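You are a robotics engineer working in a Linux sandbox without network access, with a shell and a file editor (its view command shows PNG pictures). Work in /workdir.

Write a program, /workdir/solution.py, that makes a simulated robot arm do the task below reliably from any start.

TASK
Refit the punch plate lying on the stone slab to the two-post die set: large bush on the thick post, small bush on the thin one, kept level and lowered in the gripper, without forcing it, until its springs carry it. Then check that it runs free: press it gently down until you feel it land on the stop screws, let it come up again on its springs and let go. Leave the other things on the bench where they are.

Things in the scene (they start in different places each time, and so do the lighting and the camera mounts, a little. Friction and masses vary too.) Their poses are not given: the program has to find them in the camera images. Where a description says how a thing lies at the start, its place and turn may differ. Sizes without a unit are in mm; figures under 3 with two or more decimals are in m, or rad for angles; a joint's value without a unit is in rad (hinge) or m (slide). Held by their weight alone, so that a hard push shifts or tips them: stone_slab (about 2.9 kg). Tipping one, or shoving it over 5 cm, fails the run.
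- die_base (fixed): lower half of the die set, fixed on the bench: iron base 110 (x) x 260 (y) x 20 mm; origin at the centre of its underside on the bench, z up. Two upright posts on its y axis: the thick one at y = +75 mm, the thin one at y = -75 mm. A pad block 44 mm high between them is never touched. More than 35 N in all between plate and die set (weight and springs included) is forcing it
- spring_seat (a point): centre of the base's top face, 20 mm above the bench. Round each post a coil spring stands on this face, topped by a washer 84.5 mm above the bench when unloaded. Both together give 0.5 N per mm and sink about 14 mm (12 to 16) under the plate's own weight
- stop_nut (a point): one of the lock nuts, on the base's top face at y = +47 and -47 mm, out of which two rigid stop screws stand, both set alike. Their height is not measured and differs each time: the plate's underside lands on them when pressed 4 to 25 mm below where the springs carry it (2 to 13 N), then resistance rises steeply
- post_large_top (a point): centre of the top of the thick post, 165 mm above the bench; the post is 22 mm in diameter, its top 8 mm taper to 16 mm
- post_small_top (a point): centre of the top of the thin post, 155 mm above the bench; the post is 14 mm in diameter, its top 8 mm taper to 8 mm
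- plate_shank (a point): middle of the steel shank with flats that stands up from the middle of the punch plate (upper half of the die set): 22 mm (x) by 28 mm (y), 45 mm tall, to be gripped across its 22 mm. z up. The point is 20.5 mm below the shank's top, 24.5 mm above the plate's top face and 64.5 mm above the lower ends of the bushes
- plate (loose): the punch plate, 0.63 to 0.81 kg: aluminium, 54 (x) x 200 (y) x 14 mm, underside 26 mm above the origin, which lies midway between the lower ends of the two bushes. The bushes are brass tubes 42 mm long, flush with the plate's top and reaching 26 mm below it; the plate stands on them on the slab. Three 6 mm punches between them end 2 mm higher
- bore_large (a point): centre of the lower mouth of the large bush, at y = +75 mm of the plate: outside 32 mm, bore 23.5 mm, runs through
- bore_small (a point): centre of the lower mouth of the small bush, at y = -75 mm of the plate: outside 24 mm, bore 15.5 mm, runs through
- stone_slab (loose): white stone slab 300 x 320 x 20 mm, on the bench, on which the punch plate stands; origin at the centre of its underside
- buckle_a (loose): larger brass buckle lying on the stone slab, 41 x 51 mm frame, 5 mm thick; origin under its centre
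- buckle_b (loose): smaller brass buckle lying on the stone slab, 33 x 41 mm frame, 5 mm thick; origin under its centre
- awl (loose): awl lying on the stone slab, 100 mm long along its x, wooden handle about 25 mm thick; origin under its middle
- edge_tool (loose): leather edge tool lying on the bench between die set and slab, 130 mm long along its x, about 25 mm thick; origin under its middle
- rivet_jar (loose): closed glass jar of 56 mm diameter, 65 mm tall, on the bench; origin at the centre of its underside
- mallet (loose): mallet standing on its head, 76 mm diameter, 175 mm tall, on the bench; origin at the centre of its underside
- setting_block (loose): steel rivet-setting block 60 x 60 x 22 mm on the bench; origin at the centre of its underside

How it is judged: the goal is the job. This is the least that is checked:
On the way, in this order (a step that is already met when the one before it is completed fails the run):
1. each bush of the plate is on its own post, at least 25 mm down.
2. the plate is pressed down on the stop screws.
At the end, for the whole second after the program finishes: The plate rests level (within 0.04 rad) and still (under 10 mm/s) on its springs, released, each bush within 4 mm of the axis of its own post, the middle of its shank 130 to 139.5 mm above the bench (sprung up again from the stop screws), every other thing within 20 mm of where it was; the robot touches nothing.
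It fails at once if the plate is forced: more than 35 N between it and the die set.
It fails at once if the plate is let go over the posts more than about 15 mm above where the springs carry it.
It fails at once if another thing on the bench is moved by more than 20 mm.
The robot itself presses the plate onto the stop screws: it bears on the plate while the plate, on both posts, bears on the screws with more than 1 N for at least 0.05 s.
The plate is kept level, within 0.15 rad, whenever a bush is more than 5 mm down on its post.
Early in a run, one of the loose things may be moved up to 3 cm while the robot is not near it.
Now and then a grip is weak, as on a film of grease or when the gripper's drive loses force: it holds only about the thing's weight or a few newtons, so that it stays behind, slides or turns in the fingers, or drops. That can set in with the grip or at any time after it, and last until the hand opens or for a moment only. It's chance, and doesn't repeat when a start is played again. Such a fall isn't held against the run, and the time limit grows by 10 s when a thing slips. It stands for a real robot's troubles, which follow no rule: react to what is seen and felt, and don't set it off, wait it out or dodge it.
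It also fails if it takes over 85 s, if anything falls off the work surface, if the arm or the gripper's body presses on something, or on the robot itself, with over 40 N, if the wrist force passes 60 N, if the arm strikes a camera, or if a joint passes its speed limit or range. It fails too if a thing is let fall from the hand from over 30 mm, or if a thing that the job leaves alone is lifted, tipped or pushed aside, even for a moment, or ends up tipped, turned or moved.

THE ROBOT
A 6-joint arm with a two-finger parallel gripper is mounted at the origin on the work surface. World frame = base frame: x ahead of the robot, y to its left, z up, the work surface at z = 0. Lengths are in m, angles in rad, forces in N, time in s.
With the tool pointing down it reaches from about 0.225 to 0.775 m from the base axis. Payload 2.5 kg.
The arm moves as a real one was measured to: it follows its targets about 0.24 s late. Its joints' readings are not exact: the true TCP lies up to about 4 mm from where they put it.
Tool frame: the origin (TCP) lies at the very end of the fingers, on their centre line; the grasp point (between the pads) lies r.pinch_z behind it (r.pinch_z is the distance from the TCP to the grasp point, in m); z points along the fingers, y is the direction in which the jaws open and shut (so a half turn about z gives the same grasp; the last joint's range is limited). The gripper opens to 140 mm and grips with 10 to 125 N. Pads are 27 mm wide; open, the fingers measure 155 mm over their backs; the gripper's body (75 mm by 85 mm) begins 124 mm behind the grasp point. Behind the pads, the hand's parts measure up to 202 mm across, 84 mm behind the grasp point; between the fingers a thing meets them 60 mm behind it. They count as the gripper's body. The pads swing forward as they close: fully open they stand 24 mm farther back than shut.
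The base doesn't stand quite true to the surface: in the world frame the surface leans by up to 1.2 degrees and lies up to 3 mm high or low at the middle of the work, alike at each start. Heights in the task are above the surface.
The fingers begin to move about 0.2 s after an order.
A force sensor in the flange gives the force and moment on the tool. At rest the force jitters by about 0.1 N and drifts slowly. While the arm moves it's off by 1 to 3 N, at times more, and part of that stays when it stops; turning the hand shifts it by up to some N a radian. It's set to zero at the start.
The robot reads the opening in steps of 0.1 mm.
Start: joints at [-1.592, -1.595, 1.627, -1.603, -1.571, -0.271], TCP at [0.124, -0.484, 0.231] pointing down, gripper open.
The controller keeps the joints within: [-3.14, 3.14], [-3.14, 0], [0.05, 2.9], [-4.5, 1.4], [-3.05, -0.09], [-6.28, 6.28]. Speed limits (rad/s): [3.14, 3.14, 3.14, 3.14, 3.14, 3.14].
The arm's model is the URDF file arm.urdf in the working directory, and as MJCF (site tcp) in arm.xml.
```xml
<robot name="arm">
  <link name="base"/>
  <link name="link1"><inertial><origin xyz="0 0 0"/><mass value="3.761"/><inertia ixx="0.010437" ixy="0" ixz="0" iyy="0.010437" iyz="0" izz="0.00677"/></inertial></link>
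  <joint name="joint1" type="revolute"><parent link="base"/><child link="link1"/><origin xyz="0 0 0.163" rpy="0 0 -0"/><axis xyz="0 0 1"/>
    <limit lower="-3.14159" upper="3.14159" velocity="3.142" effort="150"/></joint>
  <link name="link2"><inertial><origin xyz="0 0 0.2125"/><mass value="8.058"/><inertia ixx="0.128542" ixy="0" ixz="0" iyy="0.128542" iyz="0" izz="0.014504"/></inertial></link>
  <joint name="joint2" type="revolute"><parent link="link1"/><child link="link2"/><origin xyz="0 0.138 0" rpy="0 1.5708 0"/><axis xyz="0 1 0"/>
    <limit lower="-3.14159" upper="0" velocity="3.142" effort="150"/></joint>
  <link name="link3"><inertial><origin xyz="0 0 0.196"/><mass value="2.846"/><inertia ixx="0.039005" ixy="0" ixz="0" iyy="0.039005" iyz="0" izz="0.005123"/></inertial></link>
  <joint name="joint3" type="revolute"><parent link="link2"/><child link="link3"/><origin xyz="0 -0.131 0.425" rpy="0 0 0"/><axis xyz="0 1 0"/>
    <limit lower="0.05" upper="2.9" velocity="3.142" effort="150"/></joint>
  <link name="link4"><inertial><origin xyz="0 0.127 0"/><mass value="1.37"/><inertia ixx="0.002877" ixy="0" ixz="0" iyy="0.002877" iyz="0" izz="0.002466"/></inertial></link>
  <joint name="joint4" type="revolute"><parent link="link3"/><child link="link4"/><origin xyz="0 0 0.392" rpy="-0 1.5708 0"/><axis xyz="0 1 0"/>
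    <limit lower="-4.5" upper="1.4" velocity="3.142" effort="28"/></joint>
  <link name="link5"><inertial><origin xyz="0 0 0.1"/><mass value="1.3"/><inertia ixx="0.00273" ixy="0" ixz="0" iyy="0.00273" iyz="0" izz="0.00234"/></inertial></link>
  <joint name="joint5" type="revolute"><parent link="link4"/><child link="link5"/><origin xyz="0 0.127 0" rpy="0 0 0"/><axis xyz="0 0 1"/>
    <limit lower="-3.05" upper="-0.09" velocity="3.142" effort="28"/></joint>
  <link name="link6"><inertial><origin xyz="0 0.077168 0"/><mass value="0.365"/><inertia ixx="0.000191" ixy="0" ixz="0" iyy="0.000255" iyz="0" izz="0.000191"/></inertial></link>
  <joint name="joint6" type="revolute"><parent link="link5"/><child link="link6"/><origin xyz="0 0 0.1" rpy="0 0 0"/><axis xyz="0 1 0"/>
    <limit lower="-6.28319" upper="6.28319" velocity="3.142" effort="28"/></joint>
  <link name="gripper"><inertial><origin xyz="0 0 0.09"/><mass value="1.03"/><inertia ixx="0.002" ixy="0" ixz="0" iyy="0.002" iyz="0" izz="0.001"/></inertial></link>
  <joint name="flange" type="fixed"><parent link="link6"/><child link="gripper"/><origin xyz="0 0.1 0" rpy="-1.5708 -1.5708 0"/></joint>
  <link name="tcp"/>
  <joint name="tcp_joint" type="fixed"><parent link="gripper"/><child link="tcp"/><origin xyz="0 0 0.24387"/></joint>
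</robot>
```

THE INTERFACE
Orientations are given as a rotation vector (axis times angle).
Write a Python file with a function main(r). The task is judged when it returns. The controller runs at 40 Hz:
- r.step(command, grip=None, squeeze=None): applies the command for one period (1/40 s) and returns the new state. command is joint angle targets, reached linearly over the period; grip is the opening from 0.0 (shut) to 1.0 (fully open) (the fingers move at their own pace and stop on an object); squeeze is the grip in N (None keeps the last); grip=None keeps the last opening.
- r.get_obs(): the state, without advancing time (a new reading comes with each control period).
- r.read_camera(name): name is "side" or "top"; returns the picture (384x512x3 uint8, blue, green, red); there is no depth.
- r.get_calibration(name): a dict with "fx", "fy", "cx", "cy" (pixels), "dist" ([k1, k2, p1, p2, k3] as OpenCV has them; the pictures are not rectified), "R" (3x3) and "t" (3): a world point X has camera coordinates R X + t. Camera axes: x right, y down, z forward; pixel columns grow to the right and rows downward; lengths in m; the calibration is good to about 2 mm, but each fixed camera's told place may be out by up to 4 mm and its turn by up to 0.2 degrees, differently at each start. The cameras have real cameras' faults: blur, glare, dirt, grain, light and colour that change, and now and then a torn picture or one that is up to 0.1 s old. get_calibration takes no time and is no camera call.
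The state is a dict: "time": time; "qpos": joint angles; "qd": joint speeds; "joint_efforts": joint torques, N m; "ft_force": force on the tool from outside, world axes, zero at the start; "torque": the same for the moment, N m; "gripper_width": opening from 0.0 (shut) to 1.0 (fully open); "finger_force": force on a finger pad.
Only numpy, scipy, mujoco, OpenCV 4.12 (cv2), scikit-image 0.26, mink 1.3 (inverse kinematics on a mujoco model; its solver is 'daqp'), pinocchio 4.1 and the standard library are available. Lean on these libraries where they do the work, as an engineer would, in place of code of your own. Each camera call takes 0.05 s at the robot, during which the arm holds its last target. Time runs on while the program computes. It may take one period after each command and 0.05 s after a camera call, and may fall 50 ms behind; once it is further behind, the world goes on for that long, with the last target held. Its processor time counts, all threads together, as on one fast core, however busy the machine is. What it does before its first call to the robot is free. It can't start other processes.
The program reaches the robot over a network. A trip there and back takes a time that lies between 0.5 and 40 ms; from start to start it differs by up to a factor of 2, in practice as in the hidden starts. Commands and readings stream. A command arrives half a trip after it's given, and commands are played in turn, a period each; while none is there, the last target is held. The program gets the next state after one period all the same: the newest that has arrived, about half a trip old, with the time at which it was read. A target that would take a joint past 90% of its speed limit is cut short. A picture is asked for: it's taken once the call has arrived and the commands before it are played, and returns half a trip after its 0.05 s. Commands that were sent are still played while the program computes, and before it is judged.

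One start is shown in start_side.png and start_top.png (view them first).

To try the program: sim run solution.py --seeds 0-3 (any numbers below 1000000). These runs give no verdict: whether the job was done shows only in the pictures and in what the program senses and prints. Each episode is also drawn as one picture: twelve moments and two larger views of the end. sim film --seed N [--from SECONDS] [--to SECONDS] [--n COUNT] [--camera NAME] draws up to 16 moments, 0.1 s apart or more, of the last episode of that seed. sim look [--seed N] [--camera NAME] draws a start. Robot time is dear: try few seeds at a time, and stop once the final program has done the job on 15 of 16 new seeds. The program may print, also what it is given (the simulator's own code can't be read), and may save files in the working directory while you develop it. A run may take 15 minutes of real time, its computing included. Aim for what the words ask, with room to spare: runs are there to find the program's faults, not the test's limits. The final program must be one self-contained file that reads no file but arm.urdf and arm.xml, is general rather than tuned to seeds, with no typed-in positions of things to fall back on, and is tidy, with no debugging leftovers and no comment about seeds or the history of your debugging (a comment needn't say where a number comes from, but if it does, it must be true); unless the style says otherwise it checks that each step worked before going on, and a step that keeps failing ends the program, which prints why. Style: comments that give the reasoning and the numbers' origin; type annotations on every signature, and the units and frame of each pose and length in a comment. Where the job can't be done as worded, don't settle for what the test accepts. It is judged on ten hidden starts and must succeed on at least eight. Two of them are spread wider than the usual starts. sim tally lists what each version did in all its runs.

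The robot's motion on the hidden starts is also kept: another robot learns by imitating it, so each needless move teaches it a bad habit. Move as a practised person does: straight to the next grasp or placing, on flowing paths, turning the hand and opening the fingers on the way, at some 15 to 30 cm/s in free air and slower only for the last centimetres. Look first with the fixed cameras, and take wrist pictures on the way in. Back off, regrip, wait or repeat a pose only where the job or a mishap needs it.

View /workdir/start_side.png

View /workdir/start_top.png

```bash
cd /workdir; ls -la; cat arm.xml; sim --help; nproc; python -V
```

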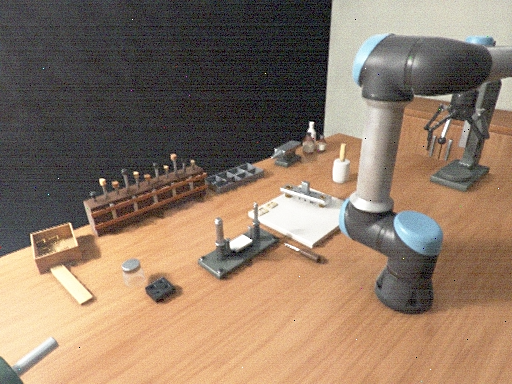

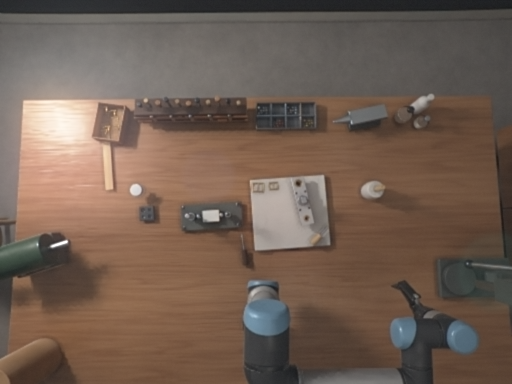

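```text
total 636
drwxr-xr-x  3 agent agent   4096 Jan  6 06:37 .
drwxr-xr-x 23 root  root    4096 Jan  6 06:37 ..
-rw-r--r--  1 agent agent   2854 Jan  1  1970 arm.urdf
-rw-r--r--  1 agent agent   1910 Jan  1  1970 arm.xml
drwxr-xr-x  2 agent agent   4096 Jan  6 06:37 pics
-rw-r--r--  1 agent agent 427523 Jan  1  1970 start_side.png
-rw-r--r--  1 agent agent 200038 Jan  1  1970 start_top.png
<mujoco model="arm">
  <compiler angle="radian" eulerseq="XYZ"/>
  <worldbody>
    <body name="link1" pos="0 0 0.163" euler="0 0 -0">
      <joint name="joint1" axis="0 0 1" range="-3.14159 3.14159" armature="2.92"/>
      <inertial pos="0 0 0" mass="3.761" fullinertia="0.010437 0.010437 0.00677 0 0 0"/>
      <body name="link2" pos="0 0.138 0" euler="0 1.5708 0">
        <joint name="joint2" axis="0 1 0" range="-3.14159 0" armature="2.93"/>
        <inertial pos="0 0 0.2125" mass="8.058" fullinertia="0.128542 0.128542 0.014504 0 0 0"/>
        <body name="link3" pos="0 -0.131 0.425" euler="0 0 0">
          <joint name="joint3" axis="0 1 0" range="0.05 2.9" armature="2.59"/>
          <inertial pos="0 0 0.196" mass="2.846" fullinertia="0.039005 0.039005 0.005123 0 0 0"/>
          <body name="link4" pos="0 0 0.392" euler="-0 1.5708 0">
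            <joint name="joint4" axis="0 1 0" range="-4.5 1.4" armature="0.304"/>
            <inertial pos="0 0.127 0" mass="1.37" fullinertia="0.002877 0.002877 0.002466 0 0 0"/>
            <body name="link5" pos="0 0.127 0" euler="0 0 0">
              <joint name="joint5" axis="0 0 1" range="-3.05 -0.09" armature="0.299"/>
              <inertial pos="0 0 0.1" mass="1.3" fullinertia="0.00273 0.00273 0.00234 0 0 0"/>
              <body name="link6" pos="0 0 0.1" euler="0 0 0">
                <joint name="joint6" axis="0 1 0" range="-6.28319 6.28319" armature="0.292"/>
                <inertial pos="0 0.077168 0" mass="0.365" fullinertia="0.000191 0.000255 0.000191 0 0 0"/>
                <body name="gripper" pos="0 0.1 0" euler="-1.5708 -1.5708 0">
                  <inertial pos="0 0 0.090" mass="1.03" diaginertia="0.002 0.002 0.001"/>
                  <site name="tcp" pos="0 0 0.24387"/>
                </body>
              </body>
            </body>
          </body>
        </body>
      </body>
    </body>
  </worldbody>
</mujoco>usage: sim [-h] {run,look,film,tally} ...

positional arguments:
  {run,look,film,tally}

options:
  -h, --help            show this help message and exit
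4
Python 3.13.15
```

```bash
cd /workdir; for c in run look film tally; do sim $c --help; done; ls pics; python -c "
import cv2
for n,(x0,y0,x1,y1) in dict(side=(180,160,360,290),top=(170,160,350,280)).items():
    im=cv2.imread(f'start_{n}.png');print(im.shape)
    cv2.imwrite(f'/tmp/{n}.png',cv2.resize(im[y0:y1,x0:x1],None,fx=7,fy=7,interpolation=cv2.INTER_CUBIC))
"
```

View /tmp/side.png

View /tmp/top.png

```text
usage: sim run [-h] [--seeds SEEDS] [--film] program

positional arguments:
  program

options:
  -h, --help     show this help message and exit
  --seeds SEEDS
  --film
usage: sim look [-h] [--seed SEED] [--camera CAMERA]

options:
  -h, --help       show this help message and exit
  --seed SEED
  --camera CAMERA
usage: sim film [-h] [--seed SEED] [--from START] [--to STOP] [--n N]
                [--camera CAMERA]

options:
  -h, --help       show this help message and exit
  --seed SEED
  --from START
  --to STOP
  --n N
  --camera CAMERA
usage: sim tally [-h] [program]

positional arguments:
  program

options:
  -h, --help  show this help message and exit
(384, 512, 3)
(384, 512, 3)
```

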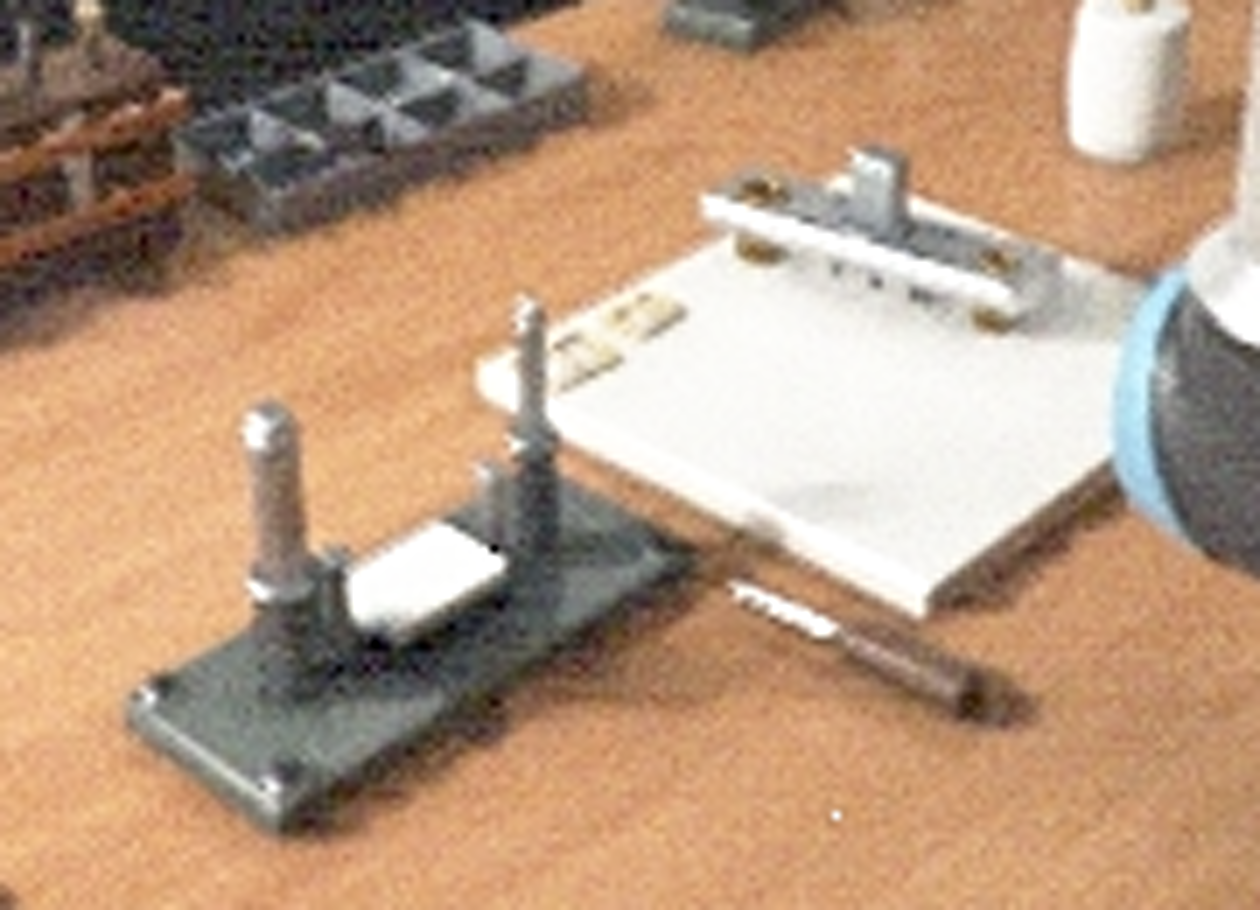

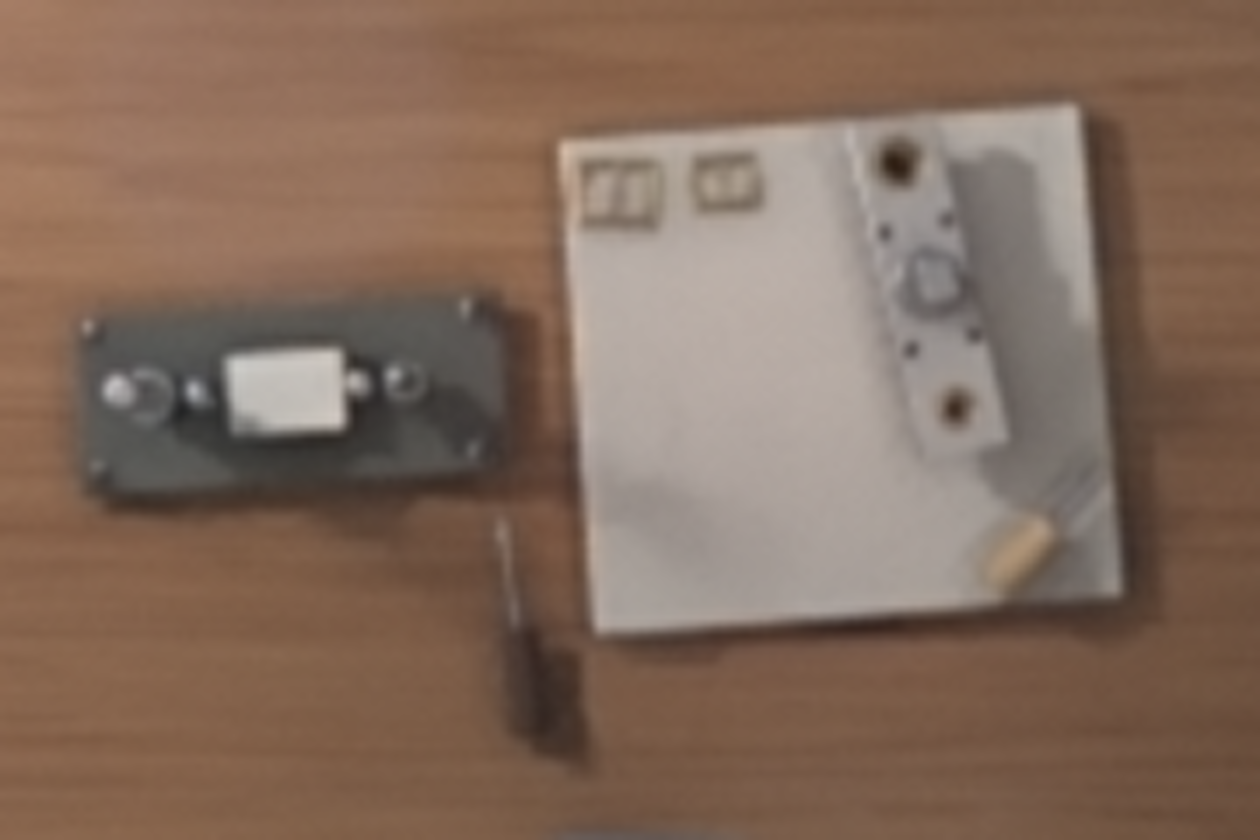

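```bash
cd /workdir; mkdir -p dev/cap; cat > dev/capture.py <<'E'
import numpy as np, pickle, time, os, glob
def main(r):
    d={'cal':{n:r.get_calibration(n) for n in('side','top')},'side':[],'top':[]}
    print(r.get_obs(), r.pinch_z, [a for a in dir(r) if not a.startswith('_')])
    for i in range(4):
        for n in('top','side'):
            d[n].append(r.read_camera(n))
    print(r.get_obs()['time'], d['cal'])
    pickle.dump(d,open('/workdir/dev/cap/%d.pkl'%time.time_ns(),'wb'))
E
time sim run dev/capture.py --seeds 0-1; ls dev/cap pics
```

```text
seed 0: ran (1.75 s)
  peaks (forces smoothed over 0.04 s; joint_speed as a share of its limit): {'wrist_N': 0.03, 'joint_speed': 0.0}
  printed:
    {'time': 0.0, 'qpos': array([-1.592304, -1.5945  ,  1.6272  , -1.6035  , -1.5708  , -0.271308]), 'qd': array([ 4.94909613e-04, -3.37141458e-04, -2.82372010e-04, -7.32494058e-04,
           -8.38297151e-04,  8.05008044e-05]), 'joint_efforts': array([-2.13100047e-01, -2.26695087e+01, -2.37044703e+01, -2.65303386e+00,
           -2.08160143e-02,  6.33381035e-03]), 'ft_force': array([0., 0., 0.]), 'torque': array([-4.97363228e-05, -6.99805952e-04,  4.23319898e-04]), 'finger_force': 0.0, 'gripper_width': 0.9998357142857142} 0.0188 ['MotionError', 'get_calibration', 'get_obs', 'pinch_z', 'read_camera', 'step']
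    0.45 {'side': {'fx': 345.12, 'fy': 344.74666666666667, 'cx': 263.21733333333333, 'cy': 191.98, 'dist': array([-5.457e-02,  6.415e-02,  2.800e-04, -1.000e-05, -2.073e-02]), 'R': array([[-0.68022131, -0.7329632 ,  0.0079945 ],
           [-0.32971967,  0.29621684, -0.89640422],
           [ 0.6546632 , -0.61238919, -0.44316539]]), 't': array([0.37065595, 0.27657859, 0.90377516])}, 'top': {'fx': 351.8186666666667, 'fy': 351.8186666666667, 'cx': 255.5, 'cy': 191.5, 'dist': array([-0.05,  0.06,  0.  ,  0.  ,  0.  ]), 'R': array([[-0.00594315, -0.9999797 ,  0.00229616],
           [-0.99418668,  0.00566183, -0.10752115],
           [ 0.10750597, -0.00292183, -0.99420015]]), 't': array([0.01436246, 0.54144559, 1.46049826])}}
seed 1: ran (1.73 s)
  peaks (forces smoothed over 0.04 s; joint_speed as a share of its limit): {'wrist_N': 0.03, 'joint_speed': 0.0}
  printed:
    {'time': 0.0, 'qpos': array([-1.592304, -1.5945  ,  1.6272  , -1.6035  , -1.5708  , -0.271296]), 'qd': array([-0.00014672,  0.00011516, -0.00014552, -0.00038495,  0.00094716,
            0.00089009]), 'joint_efforts': array([-2.09687188e-01, -2.26901463e+01, -2.36966810e+01, -2.65069663e+00,
           -3.42484498e-03,  1.46943812e-02]), 'ft_force': array([0., 0., 0.]), 'torque': array([0.00811115, 0.00540712, 0.00305637]), 'finger_force': 0.0, 'gripper_width': 0.9998357142857142} 0.0188 ['MotionError', 'get_calibration', 'get_obs', 'pinch_z', 'read_camera', 'step']
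    0.4333 {'side': {'fx': 345.12, 'fy': 344.74666666666667, 'cx': 263.21733333333333, 'cy': 191.98, 'dist': array([-5.457e-02,  6.415e-02,  2.800e-04, -1.000e-05, -2.073e-02]), 'R': array([[-0.69475307, -0.71872449, -0.02744604],
           [-0.30810822,  0.33187909, -0.891586  ],
           [ 0.64991346, -0.61097576, -0.45201894]]), 't': array([0.38974459, 0.25993071, 0.92296289])}, 'top': {'fx': 351.8186666666667, 'fy': 351.8186666666667, 'cx': 255.5, 'cy': 191.5, 'dist': array([-0.05,  0.06,  0.  ,  0.  ,  0.  ]), 'R': array([[-2.01436257e-02, -9.99795691e-01, -1.67658748e-03],
           [-9.93172044e-01,  2.02028470e-02, -1.14896200e-01],
           [ 1.14906598e-01, -6.49286239e-04, -9.93376088e-01]]), 't': array([0.03534055, 0.53919217, 1.48048926])}}
2 run
dev/cap:
1799217484418129254.pkl
1799217484500911793.pkl

pics:

real	0m5.939s
user	0m0.027s
sys	0m0.008s
```

```bash
cd /workdir; rm dev/cap/*; sed -i '/print/d' dev/capture.py; sed -i "s/    pickle.dump.*/    pickle.dump(d,open('\/workdir\/dev\/cap\/new.pkl','wb'))/" dev/capture.py
for s in $(seq 0 23); do sim run dev/capture.py --seeds $s >/dev/null; mv dev/cap/new.pkl dev/cap/$s.pkl; done
cat > dev/mont.py <<'E'
import pickle,cv2,numpy as np
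for n,(x0,y0,x1,y1) in dict(side=(150,140,390,310),top=(140,130,380,300)).items():
  for k in range(2):
    T=[]
    for s in range(12*k,12*k+12):
        d=pickle.load(open(f'dev/cap/{s}.pkl','rb'))
        im=cv2.resize(d[n][0][y0:y1,x0:x1],None,fx=2,fy=2,interpolation=cv2.INTER_CUBIC)
        cv2.putText(im,str(s),(5,20),0,.7,(0,255,0),2);T.append(im)
    cv2.imwrite(f'/tmp/m_{n}{k}.png',np.vstack([np.hstack(T[i:i+4]) for i in(0,4,8)]))
E
python dev/mont.py
```

View /tmp/m_top0.png

View /tmp/m_side0.png

View /tmp/m_top1.png

View /tmp/m_side1.png

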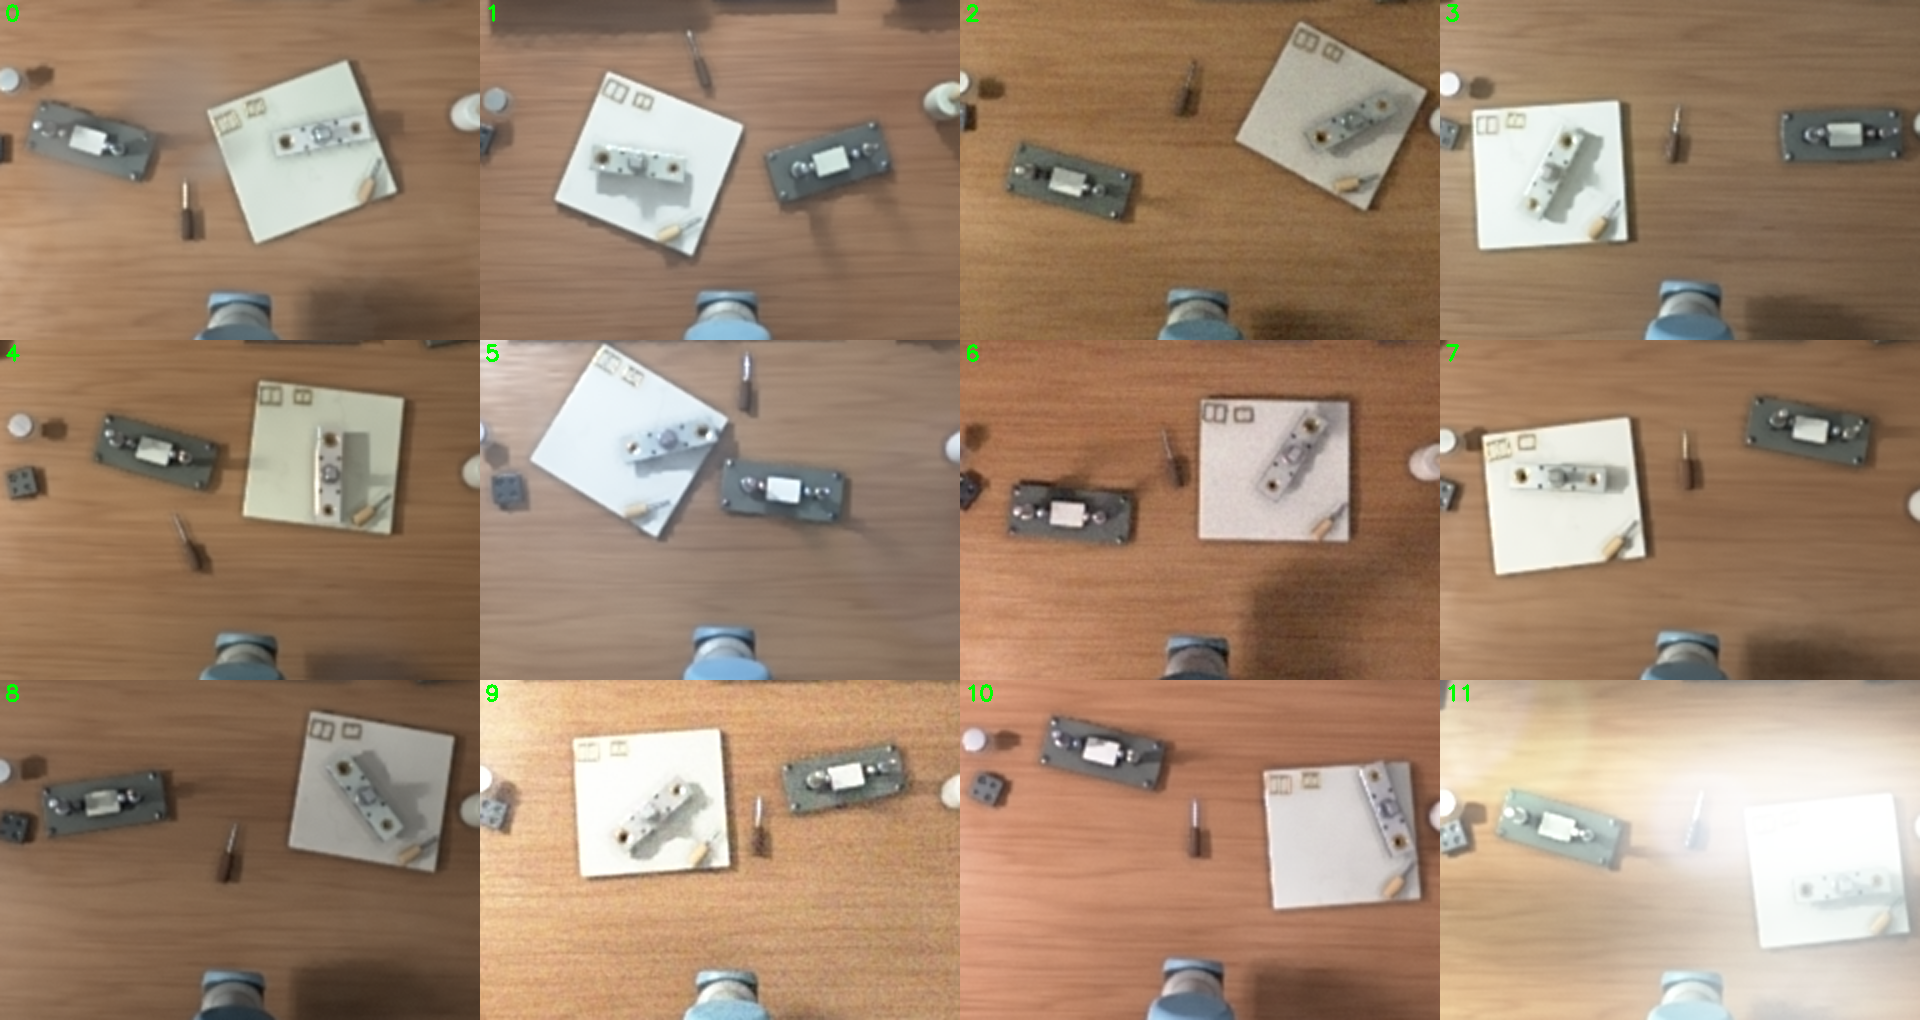

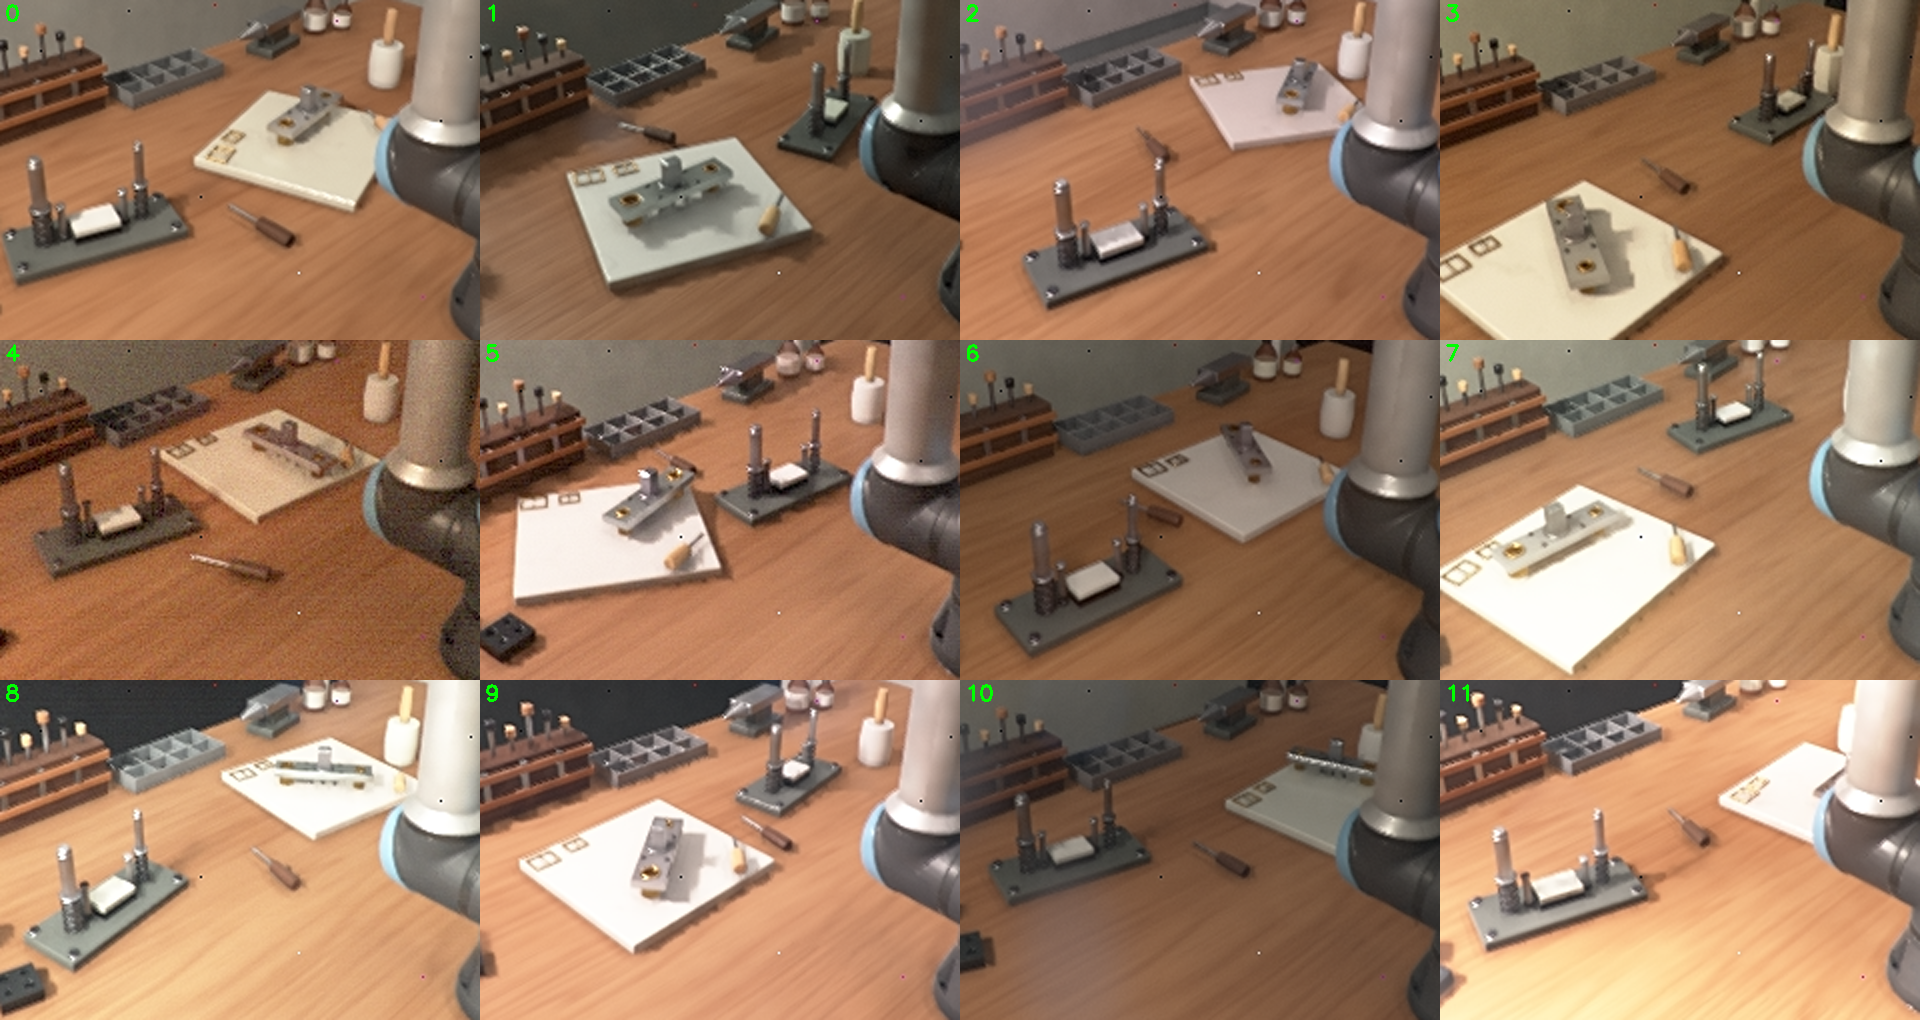

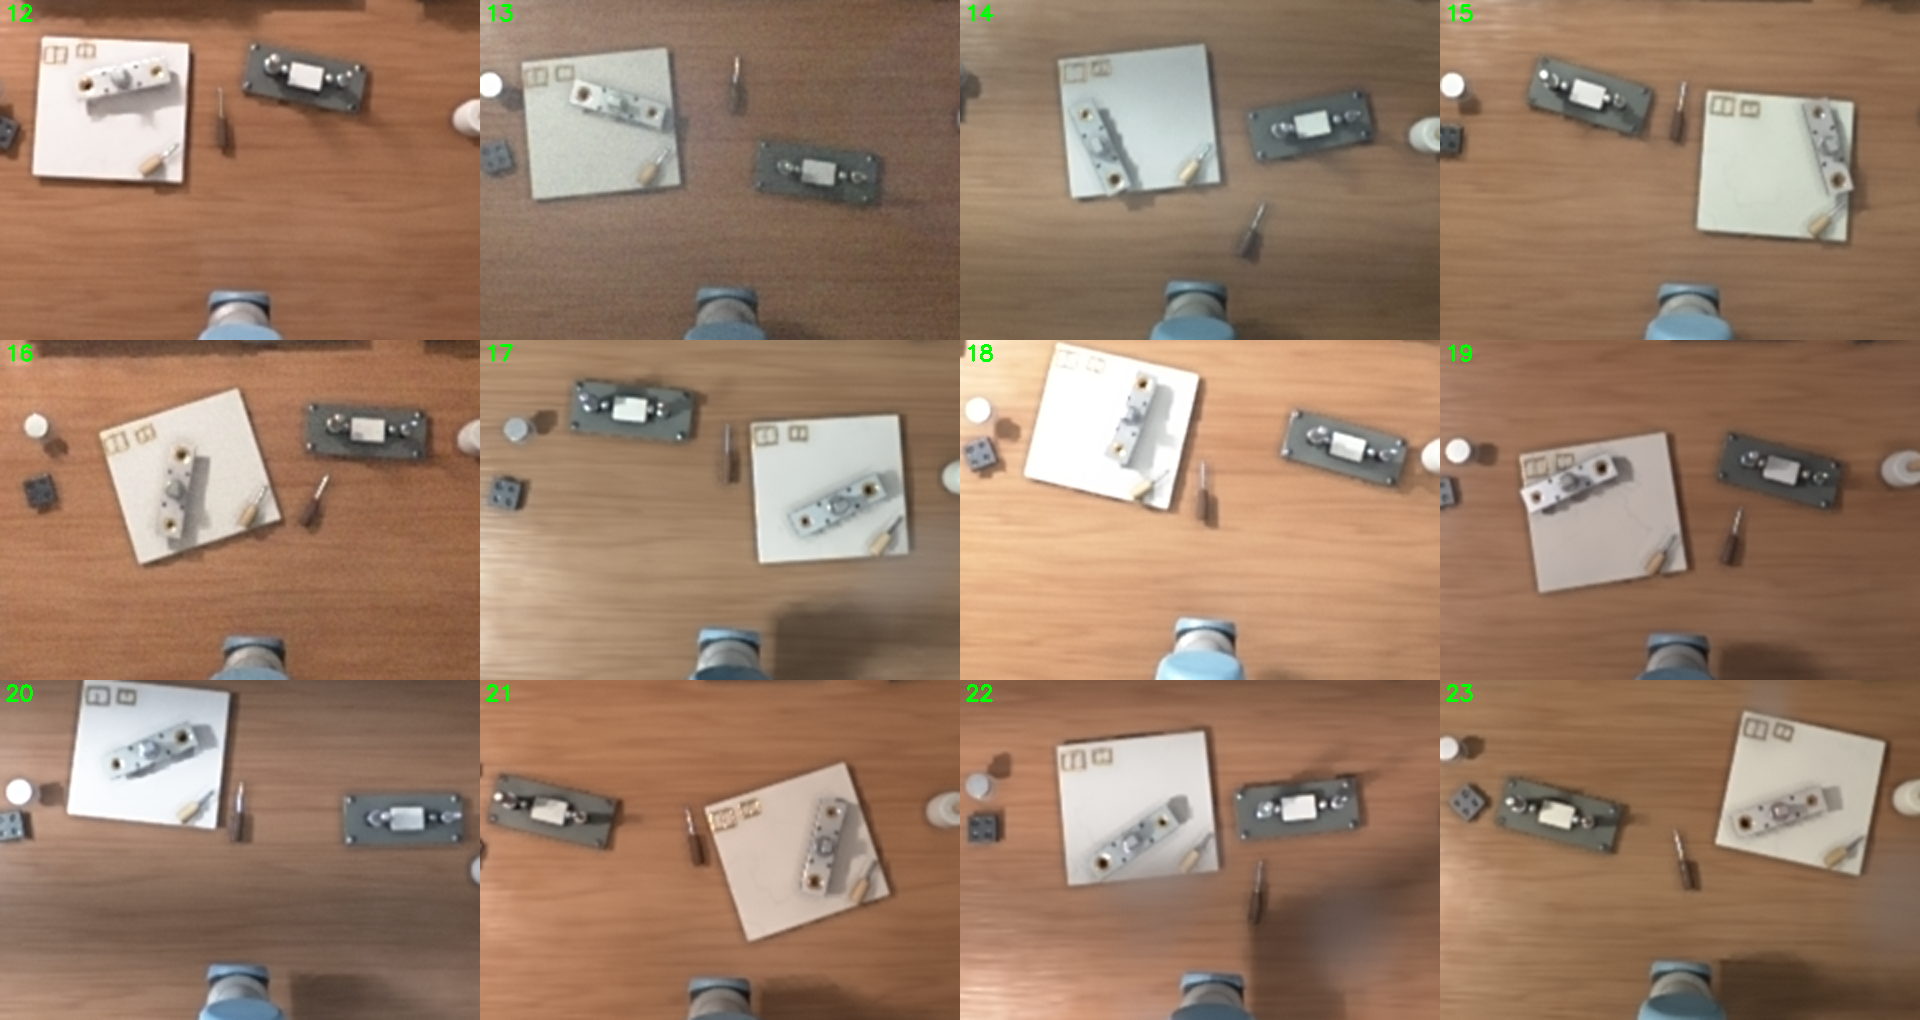

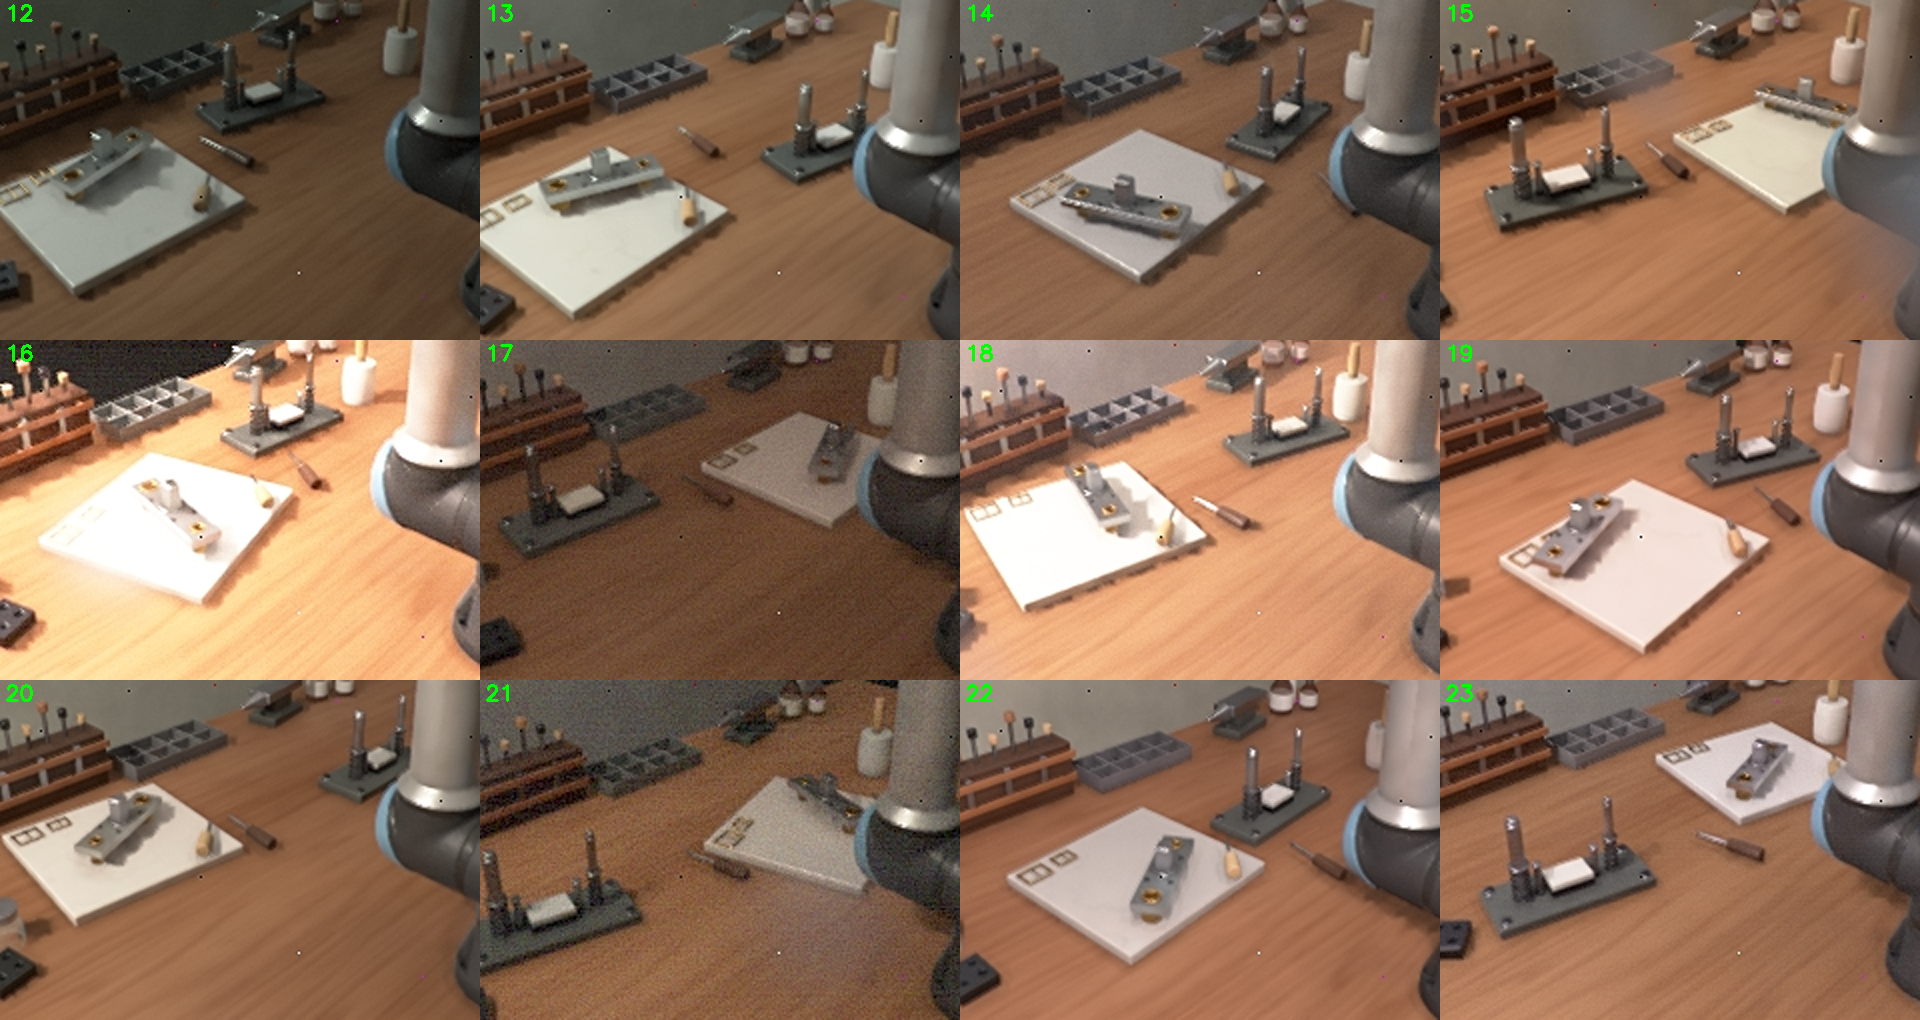

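```bash
cd /workdir; cat > dev/v0.py <<'E'
import pickle,cv2,numpy as np,time
def load(s): return pickle.load(open(f'/workdir/dev/cap/{s}.pkl','rb'))
def proj(c,X):
    p=X@c['R'].T+c['t']; x=p[...,0]/p[...,2]; y=p[...,1]/p[...,2]; r2=x*x+y*y
    k1,k2,p1,p2,k3=c['dist']; g=1+r2*(k1+r2*(k2+r2*k3))
    return np.stack([c['fx']*(x*g+2*p1*x*y+p2*(r2+2*x*x))+c['cx'],c['fy']*(y*g+p1*(r2+2*y*y)+2*p2*x*y)+c['cy']],-1)
def rect(im,c,xs,ys,z,pose=(0,0,0),interp=cv2.INTER_LINEAR):
    X,Y=np.meshgrid(xs,ys,indexing='ij'); co,si=np.cos(pose[2]),np.sin(pose[2])
    uv=proj(c,np.stack([pose[0]+co*X-si*Y,pose[1]+si*X+co*Y,np.full_like(X,z)],-1)).astype('f4')
    return cv2.remap(im,uv[...,0],uv[...,1],interp,borderMode=cv2.BORDER_REPLICATE)
def tmpl(fn,half,res,a):
    g=np.arange(-half,half+1)*res; X,Y=np.meshgrid(g,g,indexing='ij'); c,s=np.cos(a),np.sin(a)
    return fn(c*X+s*Y,-s*X+c*Y)
xs=np.arange(.15,.9,.004); ys=np.arange(-.6,.6,.004)
def die(im,c):
    R=rect(im,c,xs,ys,.03); L=np.log(R+10); lum=L.mean(2); red=L[...,2]-L[...,0]
    best=[]
    for a in np.arange(-np.pi/2,np.pi/2,np.radians(5)):
        base=tmpl(lambda x,y:(abs(x)<.052)&(abs(y)<.127),40,.004,a); pad=tmpl(lambda x,y:(abs(x)<.022)&(abs(y)<.03),40,.004,a)
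        out=tmpl(lambda x,y:(abs(x)<.07)&(abs(y)<.145)&((abs(x)>.058)|(abs(y)>.133)),40,.004,a)
        body=base&~pad; n=lambda m:(m/m.sum()).astype('f4')
        s1=cv2.filter2D(lum,-1,n(pad)-n(body)); s2=cv2.filter2D(red,-1,n(out)-n(base))
        S=np.maximum(s1,0)*np.maximum(s2,0); i,j=np.unravel_index(S.argmax(),S.shape); best.append((S[i,j],xs[i],ys[j],a))
    return max(best)
def plate(im,c):
    R=rect(im,c,xs,ys,.06); L=np.log(R+10)[...,0]
    sp=cv2.GaussianBlur(cv2.morphologyEx(L,cv2.MORPH_BLACKHAT,cv2.getStructuringElement(cv2.MORPH_ELLIPSE,(11,11))),(0,0),1.5)
    best=[]
    for a in np.arange(-np.pi/2,np.pi/2,np.radians(2)):
        d=np.array([-np.sin(a),np.cos(a)])*.075/.004
        sh=lambda I,d:cv2.warpAffine(I,np.array([[1,0,-d[1]],[0,1,-d[0]]]),I.shape[::-1])
        sL=cv2.GaussianBlur(L,(0,0),1)
        def ring(p):
            return np.min([sh(sL,p+5.2*np.array([np.cos(b),np.sin(b)])) for b in a+np.arange(8)*np.pi/4],0)-sh(sL,p)
        S=np.minimum(ring(d),ring(-d)); i,j=np.unravel_index(S.argmax(),S.shape)
        best.append((S[i,j],xs[i],ys[j],a+(np.pi if sh(sp,d)[i,j]<sh(sp,-d)[i,j] else 0)))
    return max(best)
if __name__=='__main__':
    out={};T=[];U=[]
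    for s in range(24):
        d=load(s); im=np.mean(d['top'],0).astype('f4'); c=d['cal']['top']
        D=die(im,c);P=plate(im,c); out[s]=(D[1:],P[1:]); print(s,np.round(D,3),np.round(P,3))
        T.append(rect(im,c,np.arange(-.07,.07,.001),np.arange(-.15,.15,.001),.02,D[1:],cv2.INTER_CUBIC))
        U.append(rect(im,c,np.arange(-.045,.045,.0007),np.arange(-.105,.105,.0007),.06,P[1:],cv2.INTER_CUBIC)[:,:300])
    pickle.dump(out,open('dev/coarse.pkl','wb'))
    f=lambda T:np.vstack([np.hstack(T[i:i+6]) for i in range(0,24,6)])
    cv2.imwrite('/tmp/a.png',np.vstack([f(T)[:,:1800],f(U)[:,:1800]]))
E
python dev/v0.py
```

View /tmp/a.png

```text
0 [ 0.181  0.506  0.312 -0.262] [ 0.57   0.51  -0.172  0.209]
1 [ 0.251  0.454 -0.228  0.262] [ 0.587  0.458  0.18  -0.175]
2 [ 0.268  0.414  0.272 -0.262] [ 0.425  0.554 -0.328  0.489]
3 [ 0.231  0.506 -0.332  0.087] [0.455 0.41  0.292 4.259]
4 [ 0.281  0.57   0.196 -0.262] [ 0.753  0.522 -0.176  4.677]
5 [ 0.195  0.47  -0.14  -0.087] [0.38  0.578 0.108 3.351]
6 [ 0.364  0.434  0.268 -0.087] [ 0.75   0.558 -0.2    4.154]
7 [ 0.309  0.618 -0.256 -0.175] [0.454 0.494 0.272 0.   ]
8 [0.216 0.534 0.276 0.175] [ 0.625  0.558 -0.276 -0.942]
9 [ 0.233  0.598 -0.276  0.175] [0.569 0.526 0.148 0.733]
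10 [ 0.326  0.622  0.204 -0.175] [ 0.468  0.514 -0.408  1.955]
11 [ 0.064  0.49   0.28  -0.262] [ 0.079  0.482  0.26  -0.279]
12 [ 0.362  0.642 -0.144 -0.175] [0.576 0.634 0.248 0.209]
13 [ 0.166  0.43  -0.204 -0.175] [ 0.439  0.578  0.22  -0.279]
14 [ 0.203  0.518 -0.244  0.262] [0.459 0.462 0.204 2.059]
15 [ 0.255  0.586  0.216 -0.262] [ 0.45   0.482 -0.292  1.885]
16 [ 0.307  0.618 -0.264 -0.087] [0.608 0.494 0.148 4.503]
17 [ 0.29   0.638  0.216 -0.087] [ 0.664  0.442 -0.22   3.63 ]
18 [ 0.234  0.562 -0.296 -0.262] [0.381 0.614 0.168 4.398]
19 [ 0.308  0.534 -0.224 -0.262] [0.677 0.506 0.228 3.595]
20 [ 0.238  0.494 -0.38  -0.   ] [0.745 0.634 0.176 3.526]
21 [ 0.247  0.542  0.348 -0.262] [ 0.621  0.454 -0.224  1.326]
22 [ 0.311  0.522 -0.192  0.087] [0.773 0.454 0.156 0.559]
23 [ 0.266  0.494  0.26  -0.262] [ 0.548  0.502 -0.208  0.384]
[ WARN:0@13.862] global loadsave.cpp:1063 imwrite_ Unsupported depth image for selected encoder is fallbacked to CV_8U.
```

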